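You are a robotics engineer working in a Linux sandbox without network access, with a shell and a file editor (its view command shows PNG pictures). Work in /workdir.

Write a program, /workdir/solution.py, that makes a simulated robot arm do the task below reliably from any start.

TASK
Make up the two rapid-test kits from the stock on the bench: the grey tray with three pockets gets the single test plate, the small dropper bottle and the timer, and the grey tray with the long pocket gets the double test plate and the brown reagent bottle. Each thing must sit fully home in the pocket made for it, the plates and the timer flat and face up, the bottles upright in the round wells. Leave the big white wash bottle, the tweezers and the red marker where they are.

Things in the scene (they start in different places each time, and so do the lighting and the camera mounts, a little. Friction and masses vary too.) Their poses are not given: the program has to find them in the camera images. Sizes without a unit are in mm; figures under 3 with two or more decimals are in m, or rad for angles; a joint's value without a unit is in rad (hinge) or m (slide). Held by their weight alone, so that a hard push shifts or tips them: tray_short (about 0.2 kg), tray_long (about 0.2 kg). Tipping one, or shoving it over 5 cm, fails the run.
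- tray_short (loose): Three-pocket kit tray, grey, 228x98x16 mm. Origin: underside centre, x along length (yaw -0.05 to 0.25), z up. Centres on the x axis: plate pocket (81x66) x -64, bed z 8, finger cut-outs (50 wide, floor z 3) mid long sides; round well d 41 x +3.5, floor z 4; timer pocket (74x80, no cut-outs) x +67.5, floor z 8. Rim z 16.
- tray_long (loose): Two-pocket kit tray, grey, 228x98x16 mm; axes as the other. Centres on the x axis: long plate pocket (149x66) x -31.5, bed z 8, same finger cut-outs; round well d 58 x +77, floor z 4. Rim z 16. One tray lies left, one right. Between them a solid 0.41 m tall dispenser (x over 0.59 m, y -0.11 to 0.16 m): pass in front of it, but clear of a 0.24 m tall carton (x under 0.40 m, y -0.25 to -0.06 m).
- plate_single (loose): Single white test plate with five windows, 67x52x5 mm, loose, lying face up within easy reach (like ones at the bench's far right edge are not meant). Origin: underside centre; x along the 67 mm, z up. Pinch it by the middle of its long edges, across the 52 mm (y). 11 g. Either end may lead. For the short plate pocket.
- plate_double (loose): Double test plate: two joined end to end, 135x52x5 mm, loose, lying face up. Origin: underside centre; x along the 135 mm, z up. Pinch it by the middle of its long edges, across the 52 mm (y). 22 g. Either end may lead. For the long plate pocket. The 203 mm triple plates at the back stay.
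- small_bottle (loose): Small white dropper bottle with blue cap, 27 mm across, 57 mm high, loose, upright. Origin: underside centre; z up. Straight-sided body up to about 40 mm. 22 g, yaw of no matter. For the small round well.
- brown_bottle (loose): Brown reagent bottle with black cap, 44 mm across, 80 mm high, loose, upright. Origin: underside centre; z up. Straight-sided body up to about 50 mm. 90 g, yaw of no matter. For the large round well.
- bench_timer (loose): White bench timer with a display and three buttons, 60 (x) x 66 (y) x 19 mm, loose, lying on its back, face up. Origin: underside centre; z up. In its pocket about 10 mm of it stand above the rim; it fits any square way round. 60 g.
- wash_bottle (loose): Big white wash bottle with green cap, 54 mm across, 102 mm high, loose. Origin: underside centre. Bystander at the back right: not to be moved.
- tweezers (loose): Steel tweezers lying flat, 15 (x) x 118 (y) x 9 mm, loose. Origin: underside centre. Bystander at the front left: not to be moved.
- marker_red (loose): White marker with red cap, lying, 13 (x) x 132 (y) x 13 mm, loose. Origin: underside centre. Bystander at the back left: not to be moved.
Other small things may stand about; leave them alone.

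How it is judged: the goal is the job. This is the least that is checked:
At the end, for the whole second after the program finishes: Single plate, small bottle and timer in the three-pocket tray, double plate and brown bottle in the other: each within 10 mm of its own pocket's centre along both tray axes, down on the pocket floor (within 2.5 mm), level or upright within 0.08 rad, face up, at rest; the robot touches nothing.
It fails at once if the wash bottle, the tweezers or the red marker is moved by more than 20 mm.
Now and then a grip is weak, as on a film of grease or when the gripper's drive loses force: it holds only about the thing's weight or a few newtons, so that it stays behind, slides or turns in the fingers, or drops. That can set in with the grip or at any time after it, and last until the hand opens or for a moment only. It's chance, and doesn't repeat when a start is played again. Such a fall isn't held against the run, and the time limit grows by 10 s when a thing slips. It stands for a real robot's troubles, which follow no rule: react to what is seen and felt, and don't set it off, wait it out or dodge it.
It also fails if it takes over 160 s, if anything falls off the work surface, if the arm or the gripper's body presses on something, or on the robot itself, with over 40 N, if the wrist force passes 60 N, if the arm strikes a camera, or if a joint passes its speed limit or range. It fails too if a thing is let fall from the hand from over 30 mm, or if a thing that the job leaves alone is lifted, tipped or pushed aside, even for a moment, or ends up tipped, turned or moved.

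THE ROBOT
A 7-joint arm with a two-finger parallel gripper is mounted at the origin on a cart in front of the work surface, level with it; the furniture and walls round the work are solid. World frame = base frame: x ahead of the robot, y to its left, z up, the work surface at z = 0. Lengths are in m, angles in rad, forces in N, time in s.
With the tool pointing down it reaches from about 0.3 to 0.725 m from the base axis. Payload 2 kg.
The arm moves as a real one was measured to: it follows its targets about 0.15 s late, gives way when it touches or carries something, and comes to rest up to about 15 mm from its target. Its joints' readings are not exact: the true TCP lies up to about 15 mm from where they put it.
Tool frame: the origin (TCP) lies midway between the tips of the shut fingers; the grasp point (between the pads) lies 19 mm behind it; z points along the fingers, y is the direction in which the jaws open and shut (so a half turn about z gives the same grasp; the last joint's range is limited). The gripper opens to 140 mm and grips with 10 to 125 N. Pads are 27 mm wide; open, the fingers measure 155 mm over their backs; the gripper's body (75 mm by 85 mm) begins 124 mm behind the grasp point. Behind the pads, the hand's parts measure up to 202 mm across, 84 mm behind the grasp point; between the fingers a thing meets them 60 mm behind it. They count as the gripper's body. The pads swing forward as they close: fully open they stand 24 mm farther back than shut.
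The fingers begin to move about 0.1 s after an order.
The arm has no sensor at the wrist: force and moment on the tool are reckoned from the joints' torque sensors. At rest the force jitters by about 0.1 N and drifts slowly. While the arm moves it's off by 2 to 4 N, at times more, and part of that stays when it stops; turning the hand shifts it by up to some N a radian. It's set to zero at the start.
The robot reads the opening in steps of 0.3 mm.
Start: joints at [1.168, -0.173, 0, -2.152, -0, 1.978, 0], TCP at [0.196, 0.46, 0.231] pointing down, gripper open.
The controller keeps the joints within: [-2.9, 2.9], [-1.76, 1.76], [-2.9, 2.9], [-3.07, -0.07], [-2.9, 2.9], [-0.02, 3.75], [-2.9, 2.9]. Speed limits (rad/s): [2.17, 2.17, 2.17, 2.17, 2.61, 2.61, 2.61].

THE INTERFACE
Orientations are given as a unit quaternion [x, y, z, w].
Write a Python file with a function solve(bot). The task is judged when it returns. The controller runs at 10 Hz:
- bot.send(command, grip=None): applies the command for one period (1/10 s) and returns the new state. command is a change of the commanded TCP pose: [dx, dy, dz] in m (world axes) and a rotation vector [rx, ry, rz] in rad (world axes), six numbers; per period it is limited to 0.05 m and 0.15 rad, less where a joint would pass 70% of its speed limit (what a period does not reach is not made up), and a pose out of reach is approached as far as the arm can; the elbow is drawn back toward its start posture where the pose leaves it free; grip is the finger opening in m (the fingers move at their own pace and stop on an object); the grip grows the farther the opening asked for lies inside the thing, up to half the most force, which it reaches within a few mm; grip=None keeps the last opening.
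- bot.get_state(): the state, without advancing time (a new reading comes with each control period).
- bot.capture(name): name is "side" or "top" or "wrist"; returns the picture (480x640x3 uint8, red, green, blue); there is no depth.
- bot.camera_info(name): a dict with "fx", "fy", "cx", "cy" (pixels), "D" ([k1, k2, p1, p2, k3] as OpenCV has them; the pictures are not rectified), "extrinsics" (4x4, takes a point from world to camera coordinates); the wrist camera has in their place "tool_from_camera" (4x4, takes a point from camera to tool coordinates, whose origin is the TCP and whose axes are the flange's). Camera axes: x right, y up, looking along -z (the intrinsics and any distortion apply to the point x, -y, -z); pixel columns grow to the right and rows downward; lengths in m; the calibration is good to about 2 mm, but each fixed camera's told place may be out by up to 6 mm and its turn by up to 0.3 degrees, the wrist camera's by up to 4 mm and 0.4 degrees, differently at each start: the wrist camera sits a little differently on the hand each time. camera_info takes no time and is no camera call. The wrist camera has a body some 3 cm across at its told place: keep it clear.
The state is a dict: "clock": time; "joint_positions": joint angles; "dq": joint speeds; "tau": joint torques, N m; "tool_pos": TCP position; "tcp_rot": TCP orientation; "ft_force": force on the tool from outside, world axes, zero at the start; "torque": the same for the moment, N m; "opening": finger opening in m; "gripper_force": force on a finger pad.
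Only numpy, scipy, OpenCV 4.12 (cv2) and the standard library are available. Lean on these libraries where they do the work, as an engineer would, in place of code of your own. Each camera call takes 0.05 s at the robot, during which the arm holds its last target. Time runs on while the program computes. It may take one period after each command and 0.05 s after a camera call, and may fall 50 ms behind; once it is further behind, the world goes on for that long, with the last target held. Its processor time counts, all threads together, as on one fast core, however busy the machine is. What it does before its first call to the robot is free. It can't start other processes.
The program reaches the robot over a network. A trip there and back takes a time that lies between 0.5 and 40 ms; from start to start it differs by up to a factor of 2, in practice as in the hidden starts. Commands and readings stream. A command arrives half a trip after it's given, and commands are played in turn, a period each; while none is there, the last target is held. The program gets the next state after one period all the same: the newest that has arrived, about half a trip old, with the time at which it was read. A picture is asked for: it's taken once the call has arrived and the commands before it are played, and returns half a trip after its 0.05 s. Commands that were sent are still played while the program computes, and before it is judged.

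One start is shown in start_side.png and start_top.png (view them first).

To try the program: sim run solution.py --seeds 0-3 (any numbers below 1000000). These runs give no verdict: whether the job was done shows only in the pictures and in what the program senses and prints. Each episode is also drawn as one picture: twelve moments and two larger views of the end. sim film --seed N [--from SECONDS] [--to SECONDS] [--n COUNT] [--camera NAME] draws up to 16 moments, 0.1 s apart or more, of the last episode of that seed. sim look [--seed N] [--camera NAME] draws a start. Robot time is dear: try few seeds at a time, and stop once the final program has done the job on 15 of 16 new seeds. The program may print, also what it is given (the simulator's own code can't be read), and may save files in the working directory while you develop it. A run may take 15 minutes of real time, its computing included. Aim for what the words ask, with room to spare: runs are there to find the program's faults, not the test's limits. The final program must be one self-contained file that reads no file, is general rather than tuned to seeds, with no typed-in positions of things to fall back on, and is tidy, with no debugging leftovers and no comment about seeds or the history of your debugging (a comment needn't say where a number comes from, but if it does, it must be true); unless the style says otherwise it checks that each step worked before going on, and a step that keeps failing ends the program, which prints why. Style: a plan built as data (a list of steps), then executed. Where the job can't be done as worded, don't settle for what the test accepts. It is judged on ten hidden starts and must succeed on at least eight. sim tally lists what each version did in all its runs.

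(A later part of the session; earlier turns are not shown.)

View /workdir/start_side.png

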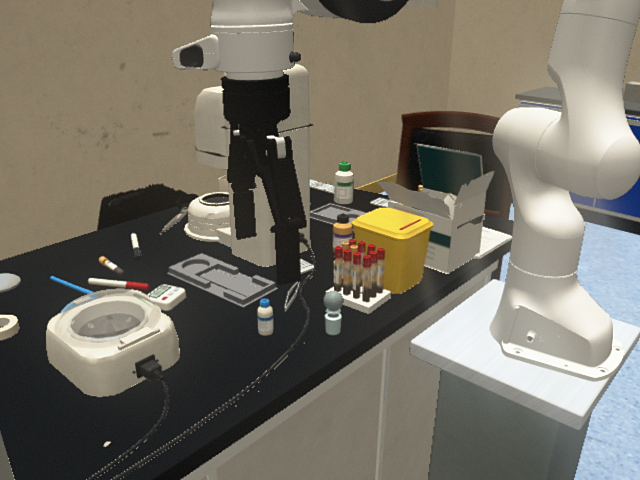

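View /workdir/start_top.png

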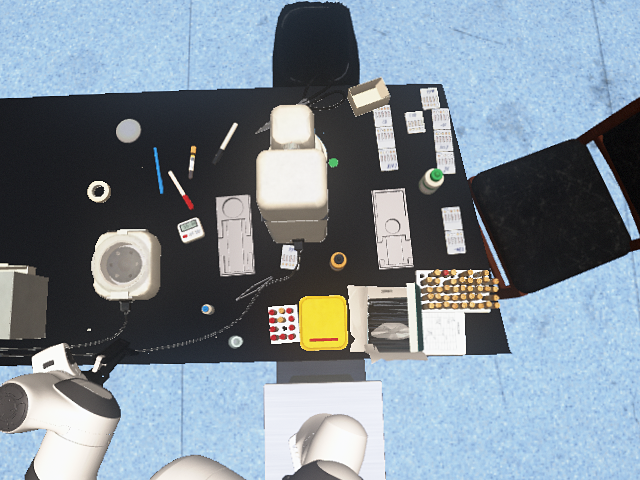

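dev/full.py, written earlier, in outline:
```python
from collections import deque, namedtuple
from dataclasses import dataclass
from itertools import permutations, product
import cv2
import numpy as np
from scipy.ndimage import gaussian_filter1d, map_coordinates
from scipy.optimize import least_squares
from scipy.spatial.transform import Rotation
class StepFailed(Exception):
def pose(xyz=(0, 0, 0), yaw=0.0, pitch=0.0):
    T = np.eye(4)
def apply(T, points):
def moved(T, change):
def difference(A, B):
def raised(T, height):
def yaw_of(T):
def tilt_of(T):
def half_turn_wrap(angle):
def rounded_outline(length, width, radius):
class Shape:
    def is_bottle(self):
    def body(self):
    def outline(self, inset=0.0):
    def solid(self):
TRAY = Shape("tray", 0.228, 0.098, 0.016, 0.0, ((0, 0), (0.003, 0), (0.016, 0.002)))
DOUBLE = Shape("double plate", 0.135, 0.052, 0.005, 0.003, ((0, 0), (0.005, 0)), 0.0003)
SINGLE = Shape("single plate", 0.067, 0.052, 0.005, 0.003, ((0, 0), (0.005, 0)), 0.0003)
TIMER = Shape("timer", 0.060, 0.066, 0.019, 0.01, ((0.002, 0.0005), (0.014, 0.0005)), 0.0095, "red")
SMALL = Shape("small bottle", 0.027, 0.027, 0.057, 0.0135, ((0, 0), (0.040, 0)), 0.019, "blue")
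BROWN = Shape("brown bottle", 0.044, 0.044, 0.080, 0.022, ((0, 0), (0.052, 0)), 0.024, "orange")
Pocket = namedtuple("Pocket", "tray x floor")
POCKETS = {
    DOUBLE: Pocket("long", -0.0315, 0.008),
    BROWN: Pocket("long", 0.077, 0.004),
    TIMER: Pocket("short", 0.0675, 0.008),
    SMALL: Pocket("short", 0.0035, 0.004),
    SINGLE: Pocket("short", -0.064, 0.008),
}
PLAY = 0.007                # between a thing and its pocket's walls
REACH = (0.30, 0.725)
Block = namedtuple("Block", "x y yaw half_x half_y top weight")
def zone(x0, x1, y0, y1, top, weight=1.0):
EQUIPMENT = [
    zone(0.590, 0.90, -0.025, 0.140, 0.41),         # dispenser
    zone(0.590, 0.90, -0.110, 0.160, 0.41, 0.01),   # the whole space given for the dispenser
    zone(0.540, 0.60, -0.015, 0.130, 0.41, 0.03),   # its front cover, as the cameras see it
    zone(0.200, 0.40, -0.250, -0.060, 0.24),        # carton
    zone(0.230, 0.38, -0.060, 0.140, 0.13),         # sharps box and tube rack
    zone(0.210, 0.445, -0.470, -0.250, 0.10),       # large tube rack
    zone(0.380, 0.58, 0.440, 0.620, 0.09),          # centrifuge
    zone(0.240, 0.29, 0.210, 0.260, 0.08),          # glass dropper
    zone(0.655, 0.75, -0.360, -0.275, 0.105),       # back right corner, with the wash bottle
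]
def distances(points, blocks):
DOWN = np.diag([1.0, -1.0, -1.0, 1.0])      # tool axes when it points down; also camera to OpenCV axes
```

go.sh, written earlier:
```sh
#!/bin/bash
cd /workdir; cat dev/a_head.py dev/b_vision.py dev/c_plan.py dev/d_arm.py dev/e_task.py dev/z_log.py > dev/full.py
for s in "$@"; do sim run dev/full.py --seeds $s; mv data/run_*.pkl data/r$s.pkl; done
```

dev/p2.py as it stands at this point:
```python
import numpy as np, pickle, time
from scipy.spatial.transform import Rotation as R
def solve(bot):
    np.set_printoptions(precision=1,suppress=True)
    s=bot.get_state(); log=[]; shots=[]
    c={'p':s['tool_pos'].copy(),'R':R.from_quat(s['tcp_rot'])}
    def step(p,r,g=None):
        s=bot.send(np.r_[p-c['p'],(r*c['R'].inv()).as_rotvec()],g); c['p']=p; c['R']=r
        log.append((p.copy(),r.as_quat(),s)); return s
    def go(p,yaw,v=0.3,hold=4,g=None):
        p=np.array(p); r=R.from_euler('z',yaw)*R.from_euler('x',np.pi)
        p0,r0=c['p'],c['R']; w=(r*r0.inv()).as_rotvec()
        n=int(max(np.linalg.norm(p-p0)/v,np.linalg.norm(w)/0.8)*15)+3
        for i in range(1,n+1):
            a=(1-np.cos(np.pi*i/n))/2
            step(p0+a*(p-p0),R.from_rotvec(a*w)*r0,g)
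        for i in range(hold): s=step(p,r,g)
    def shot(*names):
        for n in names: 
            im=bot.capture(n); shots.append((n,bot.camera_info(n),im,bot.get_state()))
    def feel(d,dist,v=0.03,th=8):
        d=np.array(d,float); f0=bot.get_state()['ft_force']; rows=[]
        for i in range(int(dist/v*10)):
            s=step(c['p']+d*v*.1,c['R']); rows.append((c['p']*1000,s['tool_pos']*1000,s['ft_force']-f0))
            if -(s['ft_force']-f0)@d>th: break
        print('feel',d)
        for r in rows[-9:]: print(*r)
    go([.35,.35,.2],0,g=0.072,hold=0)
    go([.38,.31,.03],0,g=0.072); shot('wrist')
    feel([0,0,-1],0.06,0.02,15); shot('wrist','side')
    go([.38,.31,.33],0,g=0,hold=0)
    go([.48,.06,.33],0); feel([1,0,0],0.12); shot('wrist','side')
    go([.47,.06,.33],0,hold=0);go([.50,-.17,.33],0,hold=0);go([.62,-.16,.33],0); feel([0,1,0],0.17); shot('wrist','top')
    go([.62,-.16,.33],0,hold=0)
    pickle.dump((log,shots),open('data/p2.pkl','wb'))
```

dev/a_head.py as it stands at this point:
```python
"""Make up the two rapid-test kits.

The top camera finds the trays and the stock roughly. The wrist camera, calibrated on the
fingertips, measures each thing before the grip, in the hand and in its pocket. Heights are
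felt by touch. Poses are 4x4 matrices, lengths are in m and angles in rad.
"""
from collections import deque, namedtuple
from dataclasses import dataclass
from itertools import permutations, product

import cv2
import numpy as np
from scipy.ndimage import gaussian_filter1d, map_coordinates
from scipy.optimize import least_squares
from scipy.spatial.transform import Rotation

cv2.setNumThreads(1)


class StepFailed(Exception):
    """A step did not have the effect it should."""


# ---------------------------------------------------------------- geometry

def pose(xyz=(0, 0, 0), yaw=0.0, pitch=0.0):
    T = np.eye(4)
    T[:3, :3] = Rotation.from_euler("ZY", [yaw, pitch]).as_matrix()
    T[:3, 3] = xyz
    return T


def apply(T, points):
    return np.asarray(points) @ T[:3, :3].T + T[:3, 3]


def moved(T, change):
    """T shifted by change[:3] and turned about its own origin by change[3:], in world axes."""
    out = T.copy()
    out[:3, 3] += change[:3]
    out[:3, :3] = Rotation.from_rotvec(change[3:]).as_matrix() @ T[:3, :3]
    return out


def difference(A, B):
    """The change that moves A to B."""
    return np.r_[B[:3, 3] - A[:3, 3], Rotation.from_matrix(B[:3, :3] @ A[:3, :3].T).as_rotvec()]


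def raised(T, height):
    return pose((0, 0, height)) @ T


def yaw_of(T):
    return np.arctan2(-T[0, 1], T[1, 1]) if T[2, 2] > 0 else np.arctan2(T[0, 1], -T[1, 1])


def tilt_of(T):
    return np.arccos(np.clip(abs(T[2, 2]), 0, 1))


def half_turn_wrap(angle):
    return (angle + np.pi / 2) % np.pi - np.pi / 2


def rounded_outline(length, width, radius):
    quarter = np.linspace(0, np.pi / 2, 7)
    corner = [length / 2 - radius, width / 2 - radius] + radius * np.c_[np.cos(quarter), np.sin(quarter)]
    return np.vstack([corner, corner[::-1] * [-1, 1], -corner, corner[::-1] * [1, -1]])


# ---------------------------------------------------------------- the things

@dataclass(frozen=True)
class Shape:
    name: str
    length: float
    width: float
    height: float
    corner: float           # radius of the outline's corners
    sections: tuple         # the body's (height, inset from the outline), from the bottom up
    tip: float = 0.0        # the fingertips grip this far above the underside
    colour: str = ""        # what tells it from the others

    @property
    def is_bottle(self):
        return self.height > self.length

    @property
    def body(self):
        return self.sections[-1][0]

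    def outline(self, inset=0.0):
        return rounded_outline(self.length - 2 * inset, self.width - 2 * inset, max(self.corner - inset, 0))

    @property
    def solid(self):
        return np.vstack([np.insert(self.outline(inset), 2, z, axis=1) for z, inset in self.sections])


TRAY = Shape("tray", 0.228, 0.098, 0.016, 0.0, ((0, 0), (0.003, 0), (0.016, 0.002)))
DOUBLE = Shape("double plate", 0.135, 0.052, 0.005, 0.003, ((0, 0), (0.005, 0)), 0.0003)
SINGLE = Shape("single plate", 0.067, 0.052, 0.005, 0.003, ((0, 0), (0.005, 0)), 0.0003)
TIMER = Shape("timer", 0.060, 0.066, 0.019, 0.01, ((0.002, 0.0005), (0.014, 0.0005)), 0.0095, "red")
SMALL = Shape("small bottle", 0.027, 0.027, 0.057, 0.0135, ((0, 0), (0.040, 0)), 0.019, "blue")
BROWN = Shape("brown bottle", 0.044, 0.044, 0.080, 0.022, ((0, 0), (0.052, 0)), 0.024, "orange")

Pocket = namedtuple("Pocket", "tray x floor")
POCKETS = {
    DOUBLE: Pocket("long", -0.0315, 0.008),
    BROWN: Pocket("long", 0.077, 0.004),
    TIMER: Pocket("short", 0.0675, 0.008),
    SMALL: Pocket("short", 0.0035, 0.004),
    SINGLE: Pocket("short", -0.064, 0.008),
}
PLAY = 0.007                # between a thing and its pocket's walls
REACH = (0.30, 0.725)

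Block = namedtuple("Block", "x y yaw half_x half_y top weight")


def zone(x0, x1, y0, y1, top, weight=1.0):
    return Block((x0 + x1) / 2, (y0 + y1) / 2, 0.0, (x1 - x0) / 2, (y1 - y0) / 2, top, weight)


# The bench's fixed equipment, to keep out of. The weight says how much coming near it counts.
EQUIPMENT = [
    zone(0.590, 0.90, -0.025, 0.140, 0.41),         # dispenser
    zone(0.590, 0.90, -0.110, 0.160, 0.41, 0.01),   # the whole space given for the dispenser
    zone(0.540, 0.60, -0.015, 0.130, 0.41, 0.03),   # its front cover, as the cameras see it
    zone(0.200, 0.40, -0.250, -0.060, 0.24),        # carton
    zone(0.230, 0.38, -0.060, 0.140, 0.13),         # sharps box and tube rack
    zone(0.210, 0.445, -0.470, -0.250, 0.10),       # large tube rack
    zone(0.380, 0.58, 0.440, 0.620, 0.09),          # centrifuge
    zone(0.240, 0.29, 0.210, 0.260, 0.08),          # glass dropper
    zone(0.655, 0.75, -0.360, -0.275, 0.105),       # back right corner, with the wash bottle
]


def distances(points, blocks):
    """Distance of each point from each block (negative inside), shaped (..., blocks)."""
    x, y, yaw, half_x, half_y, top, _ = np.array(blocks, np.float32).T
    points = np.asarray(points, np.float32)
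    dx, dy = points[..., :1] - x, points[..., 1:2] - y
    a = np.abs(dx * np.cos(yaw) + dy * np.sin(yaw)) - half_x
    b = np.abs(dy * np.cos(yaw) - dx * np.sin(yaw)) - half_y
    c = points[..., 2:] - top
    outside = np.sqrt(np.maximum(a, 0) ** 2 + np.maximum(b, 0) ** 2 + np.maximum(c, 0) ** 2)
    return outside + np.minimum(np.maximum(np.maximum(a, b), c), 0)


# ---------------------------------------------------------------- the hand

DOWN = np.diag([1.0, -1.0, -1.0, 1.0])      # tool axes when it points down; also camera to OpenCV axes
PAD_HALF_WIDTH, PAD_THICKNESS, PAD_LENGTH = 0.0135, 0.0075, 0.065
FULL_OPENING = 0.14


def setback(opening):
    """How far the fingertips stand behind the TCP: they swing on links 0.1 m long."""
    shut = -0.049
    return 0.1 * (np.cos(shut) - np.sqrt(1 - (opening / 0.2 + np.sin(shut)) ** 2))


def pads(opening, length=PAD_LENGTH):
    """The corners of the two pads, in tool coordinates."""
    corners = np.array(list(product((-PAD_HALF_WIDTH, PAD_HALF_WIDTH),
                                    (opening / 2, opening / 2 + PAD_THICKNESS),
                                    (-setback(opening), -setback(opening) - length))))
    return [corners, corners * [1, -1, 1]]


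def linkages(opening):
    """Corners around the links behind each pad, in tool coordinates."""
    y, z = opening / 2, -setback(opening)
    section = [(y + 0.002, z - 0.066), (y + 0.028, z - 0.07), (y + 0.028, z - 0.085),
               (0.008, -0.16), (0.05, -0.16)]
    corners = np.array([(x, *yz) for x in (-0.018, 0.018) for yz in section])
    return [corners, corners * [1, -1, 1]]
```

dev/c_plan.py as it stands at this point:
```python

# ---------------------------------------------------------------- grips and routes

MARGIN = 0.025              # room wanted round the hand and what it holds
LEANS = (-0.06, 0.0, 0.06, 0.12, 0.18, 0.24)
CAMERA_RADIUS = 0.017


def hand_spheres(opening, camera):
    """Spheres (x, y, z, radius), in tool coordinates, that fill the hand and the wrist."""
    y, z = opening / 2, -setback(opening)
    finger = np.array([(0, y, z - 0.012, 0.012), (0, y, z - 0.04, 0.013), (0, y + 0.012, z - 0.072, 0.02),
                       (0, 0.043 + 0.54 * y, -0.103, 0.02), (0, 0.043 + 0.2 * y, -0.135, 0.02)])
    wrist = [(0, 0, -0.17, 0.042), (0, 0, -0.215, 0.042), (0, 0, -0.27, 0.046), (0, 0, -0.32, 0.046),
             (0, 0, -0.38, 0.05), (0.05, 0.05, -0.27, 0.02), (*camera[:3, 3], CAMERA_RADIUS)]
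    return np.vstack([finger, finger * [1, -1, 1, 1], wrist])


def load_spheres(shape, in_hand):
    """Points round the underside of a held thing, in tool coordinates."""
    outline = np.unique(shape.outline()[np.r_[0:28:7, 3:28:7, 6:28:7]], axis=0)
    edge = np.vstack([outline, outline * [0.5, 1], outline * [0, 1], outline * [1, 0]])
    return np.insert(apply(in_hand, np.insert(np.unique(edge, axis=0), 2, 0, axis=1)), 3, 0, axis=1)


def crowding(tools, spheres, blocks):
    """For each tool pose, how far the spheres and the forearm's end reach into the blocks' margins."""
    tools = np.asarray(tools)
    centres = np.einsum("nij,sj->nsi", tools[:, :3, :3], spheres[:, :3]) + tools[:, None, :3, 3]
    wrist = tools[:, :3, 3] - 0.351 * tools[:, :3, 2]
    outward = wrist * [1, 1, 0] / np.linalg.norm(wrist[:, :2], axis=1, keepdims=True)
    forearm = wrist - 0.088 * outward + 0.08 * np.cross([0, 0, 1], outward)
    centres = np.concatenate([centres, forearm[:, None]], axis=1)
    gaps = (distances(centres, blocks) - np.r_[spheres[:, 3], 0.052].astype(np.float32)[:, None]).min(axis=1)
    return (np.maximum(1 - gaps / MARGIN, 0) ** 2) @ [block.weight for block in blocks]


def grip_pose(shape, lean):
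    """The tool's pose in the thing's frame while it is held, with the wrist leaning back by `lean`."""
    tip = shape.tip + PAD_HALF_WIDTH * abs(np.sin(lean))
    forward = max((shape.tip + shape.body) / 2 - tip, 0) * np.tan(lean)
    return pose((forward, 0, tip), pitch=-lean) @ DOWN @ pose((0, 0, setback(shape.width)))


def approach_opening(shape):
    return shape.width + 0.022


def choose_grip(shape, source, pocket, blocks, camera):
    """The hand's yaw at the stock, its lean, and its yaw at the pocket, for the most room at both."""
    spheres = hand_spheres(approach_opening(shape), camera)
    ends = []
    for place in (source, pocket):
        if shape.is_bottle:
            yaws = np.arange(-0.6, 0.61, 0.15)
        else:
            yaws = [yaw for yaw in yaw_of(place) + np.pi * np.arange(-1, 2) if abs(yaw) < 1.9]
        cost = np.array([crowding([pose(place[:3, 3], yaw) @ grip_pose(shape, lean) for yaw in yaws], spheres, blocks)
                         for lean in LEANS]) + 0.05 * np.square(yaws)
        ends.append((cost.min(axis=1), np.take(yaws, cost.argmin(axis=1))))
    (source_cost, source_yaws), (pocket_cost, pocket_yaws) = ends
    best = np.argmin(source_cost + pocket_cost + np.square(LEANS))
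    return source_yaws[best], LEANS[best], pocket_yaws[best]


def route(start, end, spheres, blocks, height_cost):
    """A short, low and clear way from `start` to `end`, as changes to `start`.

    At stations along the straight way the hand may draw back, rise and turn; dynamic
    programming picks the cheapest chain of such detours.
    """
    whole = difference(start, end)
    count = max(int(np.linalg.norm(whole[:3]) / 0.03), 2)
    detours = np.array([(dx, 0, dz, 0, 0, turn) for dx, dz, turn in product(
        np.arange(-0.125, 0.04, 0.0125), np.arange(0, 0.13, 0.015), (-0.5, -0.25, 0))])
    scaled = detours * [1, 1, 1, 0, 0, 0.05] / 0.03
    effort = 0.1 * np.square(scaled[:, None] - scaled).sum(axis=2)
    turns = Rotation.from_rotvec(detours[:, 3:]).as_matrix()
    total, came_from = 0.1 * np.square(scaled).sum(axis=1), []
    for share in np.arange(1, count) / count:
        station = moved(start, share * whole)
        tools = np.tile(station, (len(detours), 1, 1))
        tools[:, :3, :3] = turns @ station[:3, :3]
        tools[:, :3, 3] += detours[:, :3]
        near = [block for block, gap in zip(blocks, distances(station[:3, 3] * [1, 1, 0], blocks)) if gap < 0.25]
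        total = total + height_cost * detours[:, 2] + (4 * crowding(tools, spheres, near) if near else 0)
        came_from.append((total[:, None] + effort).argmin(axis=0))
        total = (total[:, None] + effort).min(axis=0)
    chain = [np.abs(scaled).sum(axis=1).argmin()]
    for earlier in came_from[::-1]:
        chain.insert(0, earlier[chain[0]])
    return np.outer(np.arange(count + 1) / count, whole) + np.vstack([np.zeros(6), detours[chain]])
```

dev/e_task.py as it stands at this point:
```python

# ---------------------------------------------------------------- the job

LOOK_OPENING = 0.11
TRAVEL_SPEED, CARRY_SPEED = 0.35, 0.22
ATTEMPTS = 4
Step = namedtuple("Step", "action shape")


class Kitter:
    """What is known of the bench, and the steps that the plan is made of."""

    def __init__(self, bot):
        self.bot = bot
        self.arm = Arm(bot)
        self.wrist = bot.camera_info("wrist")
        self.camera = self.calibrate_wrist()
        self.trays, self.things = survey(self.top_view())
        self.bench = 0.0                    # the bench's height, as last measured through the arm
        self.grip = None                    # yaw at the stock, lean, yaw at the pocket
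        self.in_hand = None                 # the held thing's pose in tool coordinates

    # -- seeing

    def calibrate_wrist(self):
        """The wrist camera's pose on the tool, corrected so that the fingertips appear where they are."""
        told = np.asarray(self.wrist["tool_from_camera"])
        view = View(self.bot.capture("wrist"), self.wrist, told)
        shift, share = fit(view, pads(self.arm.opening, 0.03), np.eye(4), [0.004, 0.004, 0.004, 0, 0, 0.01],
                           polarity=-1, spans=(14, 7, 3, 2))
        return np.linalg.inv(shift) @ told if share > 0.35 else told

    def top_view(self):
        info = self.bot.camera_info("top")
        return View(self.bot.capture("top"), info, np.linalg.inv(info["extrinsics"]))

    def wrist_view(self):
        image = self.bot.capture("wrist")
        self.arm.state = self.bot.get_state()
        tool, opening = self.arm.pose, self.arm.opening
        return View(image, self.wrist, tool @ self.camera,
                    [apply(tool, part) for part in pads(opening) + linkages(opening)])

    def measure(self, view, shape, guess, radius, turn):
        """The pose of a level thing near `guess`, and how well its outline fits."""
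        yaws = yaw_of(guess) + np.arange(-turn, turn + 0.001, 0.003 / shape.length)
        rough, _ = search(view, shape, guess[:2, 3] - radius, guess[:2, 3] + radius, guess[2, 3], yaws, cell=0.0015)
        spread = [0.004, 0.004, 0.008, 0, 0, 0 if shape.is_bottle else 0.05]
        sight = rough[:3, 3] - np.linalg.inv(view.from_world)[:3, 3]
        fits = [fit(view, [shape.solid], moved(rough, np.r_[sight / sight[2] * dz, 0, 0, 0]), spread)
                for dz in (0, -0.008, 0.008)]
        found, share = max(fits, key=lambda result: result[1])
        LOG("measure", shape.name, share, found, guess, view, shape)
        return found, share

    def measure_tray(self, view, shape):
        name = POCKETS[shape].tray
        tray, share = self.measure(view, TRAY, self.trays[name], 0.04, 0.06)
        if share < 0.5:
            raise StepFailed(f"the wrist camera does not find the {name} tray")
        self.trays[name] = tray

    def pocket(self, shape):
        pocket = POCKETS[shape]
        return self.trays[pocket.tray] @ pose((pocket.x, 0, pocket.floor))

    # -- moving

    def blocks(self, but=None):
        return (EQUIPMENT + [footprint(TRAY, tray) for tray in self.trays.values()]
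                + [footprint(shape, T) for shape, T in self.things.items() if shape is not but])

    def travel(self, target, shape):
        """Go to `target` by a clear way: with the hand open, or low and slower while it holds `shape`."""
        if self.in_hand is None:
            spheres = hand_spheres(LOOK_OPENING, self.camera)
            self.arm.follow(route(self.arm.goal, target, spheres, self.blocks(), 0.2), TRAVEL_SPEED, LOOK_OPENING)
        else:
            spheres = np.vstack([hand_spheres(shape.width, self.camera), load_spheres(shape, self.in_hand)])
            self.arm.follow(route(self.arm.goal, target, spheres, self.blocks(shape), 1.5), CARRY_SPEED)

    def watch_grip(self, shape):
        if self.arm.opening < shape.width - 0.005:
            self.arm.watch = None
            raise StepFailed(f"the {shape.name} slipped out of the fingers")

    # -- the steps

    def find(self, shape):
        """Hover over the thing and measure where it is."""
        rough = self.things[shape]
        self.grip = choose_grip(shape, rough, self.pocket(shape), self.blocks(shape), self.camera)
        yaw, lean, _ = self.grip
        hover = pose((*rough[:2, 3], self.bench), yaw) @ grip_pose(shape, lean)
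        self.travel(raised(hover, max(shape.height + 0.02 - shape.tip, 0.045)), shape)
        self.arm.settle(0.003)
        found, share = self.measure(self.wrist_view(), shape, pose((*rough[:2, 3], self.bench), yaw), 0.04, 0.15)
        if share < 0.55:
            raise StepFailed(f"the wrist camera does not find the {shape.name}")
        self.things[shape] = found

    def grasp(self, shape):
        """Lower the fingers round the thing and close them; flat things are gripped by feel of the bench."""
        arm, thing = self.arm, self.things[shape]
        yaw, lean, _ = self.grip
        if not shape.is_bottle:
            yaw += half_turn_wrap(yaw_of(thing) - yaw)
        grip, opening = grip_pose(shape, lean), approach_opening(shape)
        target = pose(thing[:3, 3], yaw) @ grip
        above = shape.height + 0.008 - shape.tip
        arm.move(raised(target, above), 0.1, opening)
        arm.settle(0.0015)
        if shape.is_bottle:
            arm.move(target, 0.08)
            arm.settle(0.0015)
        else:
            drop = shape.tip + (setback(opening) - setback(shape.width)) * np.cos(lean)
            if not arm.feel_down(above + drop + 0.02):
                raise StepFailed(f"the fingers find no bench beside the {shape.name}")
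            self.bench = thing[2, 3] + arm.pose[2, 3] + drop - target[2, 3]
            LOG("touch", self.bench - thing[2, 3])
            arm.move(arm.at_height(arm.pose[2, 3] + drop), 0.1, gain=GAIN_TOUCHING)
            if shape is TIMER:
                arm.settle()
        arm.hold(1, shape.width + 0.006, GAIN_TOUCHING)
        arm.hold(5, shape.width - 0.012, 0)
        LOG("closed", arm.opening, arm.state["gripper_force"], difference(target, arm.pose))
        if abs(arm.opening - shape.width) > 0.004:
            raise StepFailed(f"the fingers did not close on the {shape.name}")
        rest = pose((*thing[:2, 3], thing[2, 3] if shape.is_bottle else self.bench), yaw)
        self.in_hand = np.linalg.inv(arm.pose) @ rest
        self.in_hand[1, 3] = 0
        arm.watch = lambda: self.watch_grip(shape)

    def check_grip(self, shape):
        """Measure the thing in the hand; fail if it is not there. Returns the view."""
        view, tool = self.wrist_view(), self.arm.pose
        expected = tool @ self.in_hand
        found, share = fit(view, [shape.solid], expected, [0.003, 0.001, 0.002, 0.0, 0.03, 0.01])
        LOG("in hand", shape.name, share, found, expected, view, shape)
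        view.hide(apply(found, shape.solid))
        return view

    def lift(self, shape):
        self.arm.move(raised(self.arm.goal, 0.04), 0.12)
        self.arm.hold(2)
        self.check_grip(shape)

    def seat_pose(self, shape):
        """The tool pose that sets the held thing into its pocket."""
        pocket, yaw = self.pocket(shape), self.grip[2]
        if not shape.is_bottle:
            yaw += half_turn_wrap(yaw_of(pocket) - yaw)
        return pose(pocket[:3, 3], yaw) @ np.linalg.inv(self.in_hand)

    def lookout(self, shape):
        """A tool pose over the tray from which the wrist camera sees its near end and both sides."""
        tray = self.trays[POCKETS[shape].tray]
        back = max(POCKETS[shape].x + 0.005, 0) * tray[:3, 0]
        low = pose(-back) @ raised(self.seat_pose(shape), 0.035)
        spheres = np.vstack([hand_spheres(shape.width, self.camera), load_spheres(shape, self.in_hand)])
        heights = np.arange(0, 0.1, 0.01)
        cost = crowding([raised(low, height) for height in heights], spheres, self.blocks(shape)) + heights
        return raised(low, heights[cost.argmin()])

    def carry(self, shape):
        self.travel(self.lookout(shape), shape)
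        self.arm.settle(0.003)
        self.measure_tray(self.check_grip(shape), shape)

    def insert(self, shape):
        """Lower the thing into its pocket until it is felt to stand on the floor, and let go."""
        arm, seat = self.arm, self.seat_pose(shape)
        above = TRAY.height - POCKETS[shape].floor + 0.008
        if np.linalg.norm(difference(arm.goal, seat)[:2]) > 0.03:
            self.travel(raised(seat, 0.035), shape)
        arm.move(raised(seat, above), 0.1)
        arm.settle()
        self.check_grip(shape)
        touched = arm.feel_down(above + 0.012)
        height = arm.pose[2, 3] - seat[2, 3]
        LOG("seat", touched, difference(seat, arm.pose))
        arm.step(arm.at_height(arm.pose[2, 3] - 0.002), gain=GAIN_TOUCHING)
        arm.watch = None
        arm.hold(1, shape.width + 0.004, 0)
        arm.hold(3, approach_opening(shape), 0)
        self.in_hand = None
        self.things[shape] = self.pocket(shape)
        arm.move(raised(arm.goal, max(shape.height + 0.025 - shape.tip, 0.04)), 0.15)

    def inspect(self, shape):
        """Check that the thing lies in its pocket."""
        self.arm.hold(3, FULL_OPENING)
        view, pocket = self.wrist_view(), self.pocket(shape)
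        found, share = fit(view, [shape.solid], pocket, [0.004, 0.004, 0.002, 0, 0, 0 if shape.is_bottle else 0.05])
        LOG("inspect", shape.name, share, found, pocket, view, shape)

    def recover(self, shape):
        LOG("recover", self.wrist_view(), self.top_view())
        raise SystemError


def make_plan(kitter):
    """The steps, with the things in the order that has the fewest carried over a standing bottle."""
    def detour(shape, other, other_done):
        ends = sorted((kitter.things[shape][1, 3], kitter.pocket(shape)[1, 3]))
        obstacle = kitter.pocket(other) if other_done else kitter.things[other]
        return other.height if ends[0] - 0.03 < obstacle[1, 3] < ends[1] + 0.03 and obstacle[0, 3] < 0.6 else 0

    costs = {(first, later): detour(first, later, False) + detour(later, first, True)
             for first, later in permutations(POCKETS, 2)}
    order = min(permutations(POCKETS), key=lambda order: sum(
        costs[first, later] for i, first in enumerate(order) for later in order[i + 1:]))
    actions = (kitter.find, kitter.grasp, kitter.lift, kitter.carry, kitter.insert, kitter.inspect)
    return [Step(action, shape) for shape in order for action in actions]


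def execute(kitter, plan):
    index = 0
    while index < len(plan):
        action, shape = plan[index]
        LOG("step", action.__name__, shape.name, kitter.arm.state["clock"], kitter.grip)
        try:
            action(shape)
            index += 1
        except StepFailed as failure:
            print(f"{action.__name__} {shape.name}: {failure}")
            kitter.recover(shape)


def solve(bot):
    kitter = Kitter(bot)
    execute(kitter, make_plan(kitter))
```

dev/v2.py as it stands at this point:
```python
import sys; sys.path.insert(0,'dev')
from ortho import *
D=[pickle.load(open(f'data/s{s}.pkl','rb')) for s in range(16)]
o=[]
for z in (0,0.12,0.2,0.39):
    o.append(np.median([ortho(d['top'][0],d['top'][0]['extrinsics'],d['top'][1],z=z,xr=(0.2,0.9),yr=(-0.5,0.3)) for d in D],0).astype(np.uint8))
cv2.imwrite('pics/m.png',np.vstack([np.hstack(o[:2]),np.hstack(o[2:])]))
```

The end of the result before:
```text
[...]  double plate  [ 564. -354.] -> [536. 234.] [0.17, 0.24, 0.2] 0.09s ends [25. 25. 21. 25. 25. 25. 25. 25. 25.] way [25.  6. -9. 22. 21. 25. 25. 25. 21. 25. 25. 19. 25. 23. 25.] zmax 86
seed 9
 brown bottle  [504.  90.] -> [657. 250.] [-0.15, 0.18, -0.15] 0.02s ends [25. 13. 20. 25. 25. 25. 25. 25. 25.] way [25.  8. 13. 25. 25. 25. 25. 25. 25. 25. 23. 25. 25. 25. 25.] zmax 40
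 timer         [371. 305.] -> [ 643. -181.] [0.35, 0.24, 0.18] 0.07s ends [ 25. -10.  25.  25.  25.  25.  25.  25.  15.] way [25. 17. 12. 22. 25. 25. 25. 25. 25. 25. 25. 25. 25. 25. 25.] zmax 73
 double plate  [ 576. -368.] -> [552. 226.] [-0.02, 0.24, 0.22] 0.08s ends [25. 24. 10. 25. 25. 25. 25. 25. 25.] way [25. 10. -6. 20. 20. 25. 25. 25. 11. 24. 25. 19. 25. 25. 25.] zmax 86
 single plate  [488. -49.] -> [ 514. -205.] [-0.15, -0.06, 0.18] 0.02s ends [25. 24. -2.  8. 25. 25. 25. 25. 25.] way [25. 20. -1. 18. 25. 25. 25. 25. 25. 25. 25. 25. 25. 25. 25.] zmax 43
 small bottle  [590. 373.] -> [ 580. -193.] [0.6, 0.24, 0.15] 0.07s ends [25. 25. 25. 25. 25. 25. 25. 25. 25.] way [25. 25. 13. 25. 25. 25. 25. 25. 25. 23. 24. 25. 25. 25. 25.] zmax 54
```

```bash
cd /workdir; python3 - <<'E'
s=open('dev/p2.py').read()
a=s.index("    go([.35,.35,.2]")
s=s[:a].replace("rows[-9:]","rows[-7:]")+'''    go([.45,.33,.14],0,g=0.08,hold=0); go([.58,.36,.03],0); feel([0,1,0],0.05,0.025,6)
    go([.60,.30,.04],0,hold=0); go([.645,.25,.03],0); feel([0,-1,0],0.07,0.025,6); shot('side')
    go([.60,.26,.06],0,hold=0); go([.46,.22,.12],0,hold=0); go([.48,-.19,.12],0,hold=0); go([.645,-.20,.03],0); feel([0,1,0],0.10,0.025,6); shot('top')
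    go([.6,-.2,.04],0,hold=0); go([.52,-.2,.02],0); feel([-1,0,0],0.07,0.025,6)
'''
open('dev/p3.py','w').write(s)
E
sim run dev/p3.py --seeds 4
```

```text
seed 4: stopped at 17.97 s: the arm or the gripper's body pressed on something with over 40 N (arm wrist1 on dispenser_column_c0) (17.97 s)
  peaks (forces smoothed over 0.04 s; joint_speed as a share of its limit): {'wrist_N': 7.45, 'joint_speed': 0.37}
  printed:
    feel [0. 1. 0.]
    [580. 395.  30.] [577.6 392.7  31.8] [ 0.5 -1.8  2. ]
    [580.  397.5  30. ] [577.5 395.4  31.8] [-0.5 -0.2  0.4]
    [580. 400.  30.] [577.5 397.9  31.8] [ 0.9 -0.5  0.9]
    [580.  402.5  30. ] [577.5 400.4  31.9] [ 0.  -0.5 -0.6]
    [580. 405.  30.] [577.4 402.9  31.8] [ 0.3 -0.7  0.2]
    [580.  407.5  30. ] [577.4 405.3  31.9] [-0.9 -0.7 -0.4]
    [580. 410.  30.] [577.4 405.4  31.9] [-0.6 -2.8  1.2]
    feel [ 0. -1.  0.]
    [645. 220.  30.] [643.1 225.   28.9] [1.7 1.  3.2]
    [645.  217.5  30. ] [643.3 222.5  28.4] [0.5 2.  1.1]
    [645. 215.  30.] [643.5 220.1  27.9] [1.  0.4 2.1]
    [645.  212.5  30. ] [643.8 217.6  27.5] [-0.2  2.3  2.6]
    [645. 210.  30.] [643.8 216.5  27.2] [0.  2.4 2.3]
    [645.  207.5  30. ] [643.5 216.5  27.3] [0.1 4.8 2.6]
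    [645. 205.  30.] [643.3 216.4  27.3] [0.2 6.4 3.5]
seed 4 drawn, picture: /workdir/pics/film_21_4.png
1 run
```

```bash
cd /workdir; python3 - <<'E'
import numpy as np
pts=[([.45,.33,.14],0,1.168),([.58,.36,.03],4,0),('f',[.58,.41,.03],20),([.6,.3,.04],0,0),([.645,.25,.03],4,0),('f',[.645,.205,.03],18),([.6,.26,.06],0,0),([.46,.22,.12],0,0),([.48,-.19,.12],0,0),([.645,-.2,.03],4,0)]
p=np.array([.195,.459,.23]);t=0
for a in pts:
    if a[0]=='f': t+=a[2]*.1; p=np.array(a[1])
    else:
        q=np.array(a[0]); t+=(int(max(np.linalg.norm(q-p)/.3,a[2]/.8)*15)+3+a[1])*.1; p=q
    print(round(t,2),p)
E
sim film --seed 4 --from 15.4 --to 17.9 --n 4 --camera top
```

```text
2.4 [0.45 0.33 0.14]
3.9 [0.58 0.36 0.03]
5.9 [0.58 0.41 0.03]
6.7 [0.6  0.3  0.04]
7.7 [0.645 0.25  0.03 ]
9.5 [0.645 0.205 0.03 ]
10.1 [0.6  0.26 0.06]
11.1 [0.46 0.22 0.12]
13.4 [ 0.48 -0.19  0.12]
15.0 [ 0.645 -0.2    0.03 ]
picture: /workdir/pics/part_0_4.png
```

```bash
cd /workdir; sed -i 's/zone(0.590, 0.90, -0.025, 0.140, 0.41)/zone(0.590, 0.90, -0.025, 0.135, 0.41)/; s/zone(0.380, 0.58, 0.440, 0.620, 0.09)/zone(0.380, 0.58, 0.450, 0.620, 0.08)/' dev/a_head.py
sed -i 's/best = np.argmin(source_cost + pocket_cost + np.square(LEANS))/best = np.argmin(source_cost + pocket_cost + (2 if shape.is_bottle else 5) * np.square(LEANS))/' dev/c_plan.py
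sed -i 's/self.blocks(shape)) + heights/self.blocks(shape)) + 6 * heights/' dev/e_task.py
dev/go.sh 0
```

```text
seed 0: ran (11.15 s, 2.92 s of it while the program computed)
  peaks (forces smoothed over 0.04 s; joint_speed as a share of its limit): {'wrist_N': 6.45, 'joint_speed': 0.25}
  printed:
      0.0 find brown bottle 
        measure brown bottle q0.76 [482.9  77.6  14.9] d [ 2.9 -2.4 14.9  0.   0.  -0. ]
      6.5 grasp brown bottle [0.0, 0.18, 0.0]
        closed 0.0398 63.2228 [ 3.7  0.4  1.2  0.8 -6.7 -0. ]
    grasp brown bottle: the fingers did not close on the brown bottle
        recover
    Traceback (most recent call last):
      File "/workdir/dev/full.py", line 784, in execute
        action(shape)
        ~~~~~~^^^^^^^
      File "/workdir/dev/full.py", line 689, in grasp
        raise StepFailed(f"the fingers did not close on the {shape.name}")
    program.StepFailed: the fingers did not close on the brown bottle
    
    During handling of the above exception, another exception occurred:
    
    Traceback (most recent call last):
      File "/workdir/dev/full.py", line 810, in solve
        try: _solve(_B(bot))
             ~~~~~~^^^^^^^^^
      File "/workdir/dev/full.py", line 793, in solve
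        execute(kitter, make_plan(kitter))
        ~~~~~~~^^^^^^^^^^^^^^^^^^^^^^^^^^^
      File "/workdir/dev/full.py", line 788, in execute
        kitter.recover(shape)
        ~~~~~~~~~~~~~~^^^^^^^
      File "/workdir/dev/full.py", line 760, in recover
        raise SystemError
    SystemError
seed 0 drawn, picture: /workdir/pics/film_22_0.png
1 run
```

```bash
cd /workdir; cat > dev/show.py <<'E'
import sys,pickle; sys.path.insert(0,'dev')
from full import *
SH={s.name:s for s in list(POCKETS)+[TRAY]}
def mk(d):
    v=View.__new__(View); v.__dict__=d; return v
def load(s): return pickle.load(open(f'data/r{s}.pkl','rb'))
def draw(im,v,solids,T,c=(0,255,0)):
    p,n=silhouette(v,solids,T)
    if len(p):
      for q in v.project(apply(T,p)): cv2.circle(im,tuple(q.round().astype(int)),1,c,-1)
def sheet(o,n=4,f='pics/m.png',sc=1):
    o=o+[o[0]*0]*(-len(o)%n); cv2.imwrite(f,cv2.resize(np.vstack([np.hstack(o[i:i+n]) for i in range(0,len(o),n)]),None,fx=sc,fy=sc,interpolation=cv2.INTER_AREA))
def trace(S,t0,t1):
    np.set_printoptions(precision=1,suppress=True,linewidth=200)
    for c,s,g in S:
        if t0<=s['clock']<=t1: print('%.2f'%s['clock'],c*1000,s['tool_pos']*1000,(Rotation.from_quat(s['tcp_rot'])*Rotation.from_euler('x',np.pi)).as_rotvec()*1000,s['ft_force'],'%.1f %.1f'%(s['opening']*1000,s['gripper_force']),g)
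if __name__=='__main__':
    L,S=load(sys.argv[1]); t0,t1=(map(float,sys.argv[3:5]) if len(sys.argv)>3 else (0,999))
    if sys.argv[2]=='trace': trace(S,t0,t1)
    else:
        o=[]
        for tag,t,a in L:
            if not t0<=t<=t1 or (sys.argv[2]!='all' and tag not in sys.argv[2].split(',')): continue
            for x in a:
                if isinstance(x,dict) and 'image' in x:
                    v=mk(x); im=v.image[...,::-1].copy()
                    if len(a)==6: v.clear[4:-4,4:-4]=1; draw(im,v,[SH[a[5]].solid],a[2])
                    cv2.putText(im,'%s %.1f %s'%(tag,t,'q%.2f'%a[1] if len(a)==6 else ''),(90,100),0,.6,(0,255,255),1); o.append(im[80:420,80:580] if tag!='recover' else cv2.resize(im,(500,340)))
        sheet(o)
E
python3 dev/show.py 0 trace 3 12; python3 dev/show.py 0 all
```

View /workdir/pics/m.png

```text
3.12 [ 0.5 -0.7 -0.2  0.2 -0.3 -2.1] [195.4 458.6 229.8] [  -1.6    2.5 1168. ] [ 0.7 -0.2 -0.6] 140.1 0.0 0.11
3.23 [ 2.1 -2.8 -1.   0.8 -1.2 -8.6] [195.4 458.5 229.8] [  -1.7    2.6 1168. ] [ 0.7 -0.2 -0.5] 126.0 0.0 0.11
3.33 [  5.2  -6.9  -2.3   2.   -3.  -21.2] [195.5 458.1 229.4] [  -2.1    3.4 1167.4] [-0.5  0.4 -0.4] 110.1 0.0 0.11
3.42 [  9.2 -12.1  -4.    3.6  -5.3 -37.4] [197.6 455.2 227.4] [  -4.1    7.3 1161.2] [-2.3  0.6 -1.2] 110.1 0.0 0.11
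3.52 [ 12.3 -16.2  -5.2   5.9  -7.9 -50.6] [203.2 447.6 223.4] [  -7.8   16.  1142.1] [-1.5  3.1 -0.9] 110.1 0.0 0.11
3.62 [ 13.8 -18.1  -5.5   8.8 -10.8 -57.6] [213.  434.4 218.2] [ -10.8   23.2 1106.3] [-1.   0.5 -1.3] 110.1 0.0 0.11
3.73 [ 14.2 -18.5  -5.4  11.2 -13.5 -60. ] [226.9 417.4 212.9] [ -12.4   20.6 1057.9] [-0.6  1.2 -1.9] 110.1 0.0 0.11
3.83 [ 13.8 -18.3  -5.5  12.2 -14.7 -60.3] [241.7 398.2 207.6] [ -12.1   10.4 1002.2] [ 0.1  1.7 -1.4] 110.1 0.0 0.11
3.92 [ 13.5 -18.   -5.7  11.9 -14.9 -60.4] [255.6 378.7 202.3] [-10.   -5.2 943.7] [-1.3  1.2 -0.4] 110.1 0.0 0.11
4.03 [ 13.6 -17.9  -6.   10.7 -14.  -60.4] [268.4 359.9 196.8] [ -7.1 -23.9 884.1] [ 1.9  1.4 -0.8] 110.1 0.0 0.11
4.12 [ 14.  -17.9  -6.2   9.  -12.5 -60. ] [280.9 341.6 191. ] [ -4.3 -43.6 824.2] [ 2.1 -1.5 -0.3] 110.1 0.0 0.11
4.22 [ 14.5 -18.1  -6.4   7.3 -10.7 -59.7] [293.8 323.6 184.7] [ -1.9 -62.4 764. ] [ 3.3 -1.1  0.4] 110.1 0.0 0.11
4.33 [ 14.9 -18.3  -6.4   5.9  -8.9 -59.2] [307.3 305.6 178.1] [ -0.1 -79.4 703.6] [-0.6 -0.2 -0.7] 110.1 0.0 0.11
4.42 [ 15.1 -18.5  -6.4   4.8  -7.3 -58.8] [321.5 287.5 171.6] [  1.  -94.2 643.5] [3.6 0.  0.6] 110.1 0.0 0.11
4.53 [ 15.1 -18.8  -6.4   4.2  -6.1 -58.3] [336.1 269.3 165.1] [   1.4 -106.7  583.7] [ 2.7 -1.9  1.3] 110.1 0.0 0.11
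4.62 [ 15.  -18.9  -6.4   3.9  -5.3 -58. ] [350.8 250.9 158.9] [   1.4 -117.4  524.3] [ 3.4 -1.9  0. ] 110.1 0.0 0.11
4.72 [ 14.9 -19.1  -6.4   3.9  -4.8 -57.8] [365.  232.1 153.8] [   2.3 -127.8  465.5] [ 1.9 -1.1 -1.4] 110.1 0.0 0.11
4.83 [ 15.  -19.1  -6.8   3.7  -4.5 -57.7] [378.6 213.  149.6] [   4.4 -138.6  406.9] [ 4.  -1.9 -0.2] 110.1 0.0 0.11
4.92 [ 15.2 -19.1  -7.3   3.2  -4.  -57.7] [392.3 194.2 145. ] [   5.9 -148.2  348.8] [ 3.9 -0.5 -0.7] 110.1 0.0 0.11
5.03 [ 15.3 -19.1  -7.8   2.9  -3.8 -57.8] [406.4 175.5 139.1] [   6.2 -156.   290.8] [ 3.6 -3.5  2.2] 110.1 0.0 0.11
5.12 [ 14.9 -18.5  -7.7   2.8  -3.7 -55.8] [420.5 157.1 131.5] [   6.  -162.7  232.9] [ 5.1 -3.5  0.3] 110.1 0.0 0.11
5.22 [ 13.3 -16.5  -6.7   2.5  -3.2 -49.5] [434.1 138.7 122.9] [   5.3 -168.2  175.6] [ 5.3 -3.2  1.1] 110.1 0.0 0.11
5.33 [ 10.4 -12.5  -4.7   1.7  -2.  -37.1] [448.2 120.8 115.4] [   2.6 -173.6  121.4] [ 2.7 -3.2 -1.7] 110.1 0.0 0.11
5.42 [  6.5  -7.5  -2.6   1.2  -0.4 -21.8] [461.6 104.7 109.2] [  -2.8 -178.2   74.7] [ 5.  -6.6  0.5] 110.1 0.0 0.11
5.53 [ 3.1 -3.4 -1.1  1.5  0.8 -9.9] [472.3  92.5 104.4] [  -9.7 -180.8   39.9] [ 5.5 -6.4  1.1] 110.1 0.0 0.11
5.62 [ 1.1 -1.2 -0.2  2.7  1.1 -3.9] [479.5  85.2 101.1] [ -15.8 -181.4   18.6] [ 5.4 -4.9 -1.5] 110.1 0.0 0.11
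5.72 [ 0.  -0.4  0.3  4.1  0.7 -1.6] [483.5  81.7  99.6] [ -19.5 -180.9    7.7] [ 7.3 -6.   1. ] 110.1 0.0 None
5.83 [-0.4 -0.3  0.4  5.   0.3 -0.9] [485.1  80.4  99.4] [ -19.5 -180.6    1.7] [ 4.3 -3.7 -0.4] 110.1 0.0 None
5.92 [-0.7 -0.1  0.4  4.9  0.2  0. ] [485.5  80.2  99.8] [ -16.3 -180.5   -5.2] [ 5.4 -5.3  0. ] 110.1 0.0 None
6.03 [-0.8 -0.1  0.3  3.9  0.1  1.7] [485.5  80.2  99.9] [ -12.8 -179.7  -12.7] [ 4.6 -4.  -0.2] 110.1 0.0 None
6.12 [-0.8 -0.   0.3  2.9 -0.1  3.4] [485.4  80.1 100. ] [  -9.5 -179.   -20. ] [ 5.  -4.  -1.4] 110.1 0.0 None
6.22 [-0.8 -0.   0.3  1.9 -0.3  5.2] [485.4  80.  100.1] [  -6.7 -178.3  -24.3] [ 5.7 -5.1 -0.9] 110.1 0.0 None
6.33 [-0.8 -0.   0.2  1.1 -0.4  6.2] [485.4  80.  100.2] [  -4.2 -177.6  -23.6] [ 5.6 -4.1 -0.7] 110.1 0.0 None
6.42 [-0.8 -0.   0.2  0.5 -0.6  6. ] [485.3  80.  100.3] [  -2.3 -177.   -20.2] [ 5.3 -4.5  0. ] 110.1 0.0 None
6.67 [-0.6 -0.1  0.3 -0.  -0.9  3.9] [484.9  80.  100.1] [  -0.7 -175.5  -10.3] [ 4.9 -3.8  0.5] 110.1 0.0 0.066
6.77 [ 0.1 -0.6  1.  -0.1 -1.1  2.6] [484.7  80.  100.1] [  -0.8 -175.4   -7.9] [ 4.6 -3.8 -0.4] 96.0 0.0 0.066
6.87 [ 0.6 -0.9  1.4  0.  -1.2  2. ] [484.6  79.9 100. ] [  -0.9 -175.1   -5.1] [ 3.7 -2.8 -0.8] 71.1 0.0 0.066
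6.97 [ 0.2 -0.6  1.   0.1 -1.2  1.3] [484.7  79.3 100.1] [  -0.9 -175.1   -2.7] [ 3.6 -3.9  0.4] 66.0 0.0 0.066
7.07 [-0.2 -0.1  0.6  0.2 -1.2  0.7] [485.   78.3 100.4] [  -0.9 -175.6   -0.9] [ 3.5 -4.3 -0.5] 66.0 0.0 0.066
7.17 [-0.2  0.   0.7  0.2 -1.1  0.2] [485.5  77.6 101.3] [  -0.5 -177.2    0.5] [ 4.5 -3.8  1.2] 66.0 0.0 None
7.27 [-0.1  0.   0.6  0.1 -0.7 -0.1] [486.   77.7 102.3] [  -0.  -179.     1.5] [ 5.7 -3.4 -0.3] 66.0 0.0 None
7.37 [-0.2 -0.   0.4  0.  -0.2 -0.4] [486.4  78.  103.3] [   0.5 -180.9    2. ] [ 5.1 -5.3 -0.4] 66.0 0.0 None
7.47 [-0.3 -0.1  0.2 -0.1  0.2 -0.5] [486.6  78.3 103.9] [   0.8 -182.1    2.2] [ 6.4 -6.4 -1.3] 66.0 0.0 None
7.57 [-0.3 -0.2 -0.2 -0.1  0.5 -0.6] [486.6  78.3 104.3] [   0.9 -182.8    2.1] [ 6.7 -5.1 -0.4] 66.0 0.0 None
7.67 [-0.3 -0.2 -1.1 -0.2  0.7 -0.5] [486.4  78.2 104.4] [   0.9 -182.7    1.6] [ 7.2 -4.4 -0.8] 66.0 0.0 None
7.77 [-0.3 -0.1 -2.7 -0.2  0.7 -0.4] [485.8  78.  104. ] [   0.8 -181.8    1.1] [ 7.6 -3.9 -0.9] 66.0 0.0 None
7.87 [-0.1 -0.1 -4.6 -0.2  0.4 -0.3] [484.6  77.7 103. ] [   0.5 -179.6    0.7] [ 7.3 -4.6  1. ] 66.0 0.0 None
7.97 [ 0.2 -0.  -6.1 -0.1 -0.1 -0.2] [482.8  77.5 101.1] [   0.6 -177.3    0.3] [ 5.3 -5.9  1. ] 66.0 0.0 None
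8.07 [ 0.6  0.  -7.1 -0.1 -0.7 -0.1] [480.8  77.4  98.3] [   1.7 -177.5    0.1] [ 5.9 -4.9  1.4] 66.0 0.0 None
8.17 [ 1.1  0.1 -7.8 -0.4 -0.6 -0.1] [479.1  77.3  94.1] [   3.1 -179.1    0.2] [ 4.9 -5.4  1.2] 66.0 0.0 None
8.27 [ 1.5  0.1 -8.2 -0.8 -0.2 -0.1] [478.5  77.4  87.9] [   4.  -180.6    0.3] [ 3.8 -5.2  1.5] 66.0 0.0 None
8.37 [ 1.7  0.1 -8.4 -1.   0.2 -0.2] [479.1  77.4  80. ] [   3.9 -181.4    0.3] [ 5.5 -6.2  0.6] 66.0 0.0 None
8.47 [ 1.6  0.1 -8.  -1.   0.3 -0.2] [480.5  77.6  71.5] [   3.2 -181.5    0.4] [ 6.5 -5.8  0.5] 66.0 0.0 None
8.57 [ 1.2  0.  -6.8 -0.8  0.4 -0.2] [482.1  77.6  62.7] [   2.3 -181.3    0.4] [ 5.  -5.2  1.6] 66.0 0.0 None
8.67 [ 0.8  0.  -4.8 -0.6  0.3 -0.1] [483.3  77.7  54.3] [   1.5 -181.     0.4] [ 3.6 -4.6  0.2] 66.0 0.0 None
8.77 [ 0.5 -0.  -2.5 -0.4  0.3 -0.1] [484.3  77.6  47.2] [   0.8 -180.9    0.3] [ 5.8 -5.6 -0.2] 66.0 0.0 None
8.87 [ 0.3 -0.  -0.8 -0.2  0.2 -0.1] [484.9  77.6  42.3] [   0.5 -181.2    0.2] [ 4.9 -4.6  0.9] 66.0 0.0 None
8.97 [ 0.1 -0.   0.2 -0.1  0.3 -0. ] [485.7  77.7  39.9] [   0.4 -182.     0.1] [ 3.8 -6.7  1. ] 66.0 0.0 None
9.07 [-0.1 -0.   0.4 -0.1  0.5 -0. ] [486.5  77.8  39.7] [   0.4 -182.9    0. ] [ 3.  -7.5  1. ] 66.0 0.0 None
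9.17 [-0.3 -0.   0.  -0.1  0.7 -0. ] [487.3  77.9  40.3] [   0.6 -184.3   -0.1] [ 4.2 -5.7  0.9] 66.0 0.0 0.049999999999999996
9.27 [0. 0. 0. 0. 0. 0.] [487.7  78.   40.6] [   0.7 -184.9   -0.2] [ 3.9 -5.9  2.2] 52.2 0.0 0.032
9.37 [0. 0. 0. 0. 0. 0.] [488.5  78.1  41.4] [   1.2 -186.7   -0.2] [ 5.9 -4.6  0.6] 39.8 63.3 0.032
9.47 [0. 0. 0. 0. 0. 0.] [489.1  78.1  41.6] [   1.2 -187.3   -0.3] [ 4.7 -5.8 -1.3] 39.8 63.0 0.032
9.57 [0. 0. 0. 0. 0. 0.] [488.9  78.   41.2] [   0.9 -186.6   -0.2] [ 4.8 -5.9  0.2] 39.8 63.2 0.032
9.67 [0. 0. 0. 0. 0. 0.] [488.9  78.1  41.2] [   0.8 -186.7   -0.1] [ 4.5 -6.3  0.3] 39.8 63.2 0.032
```

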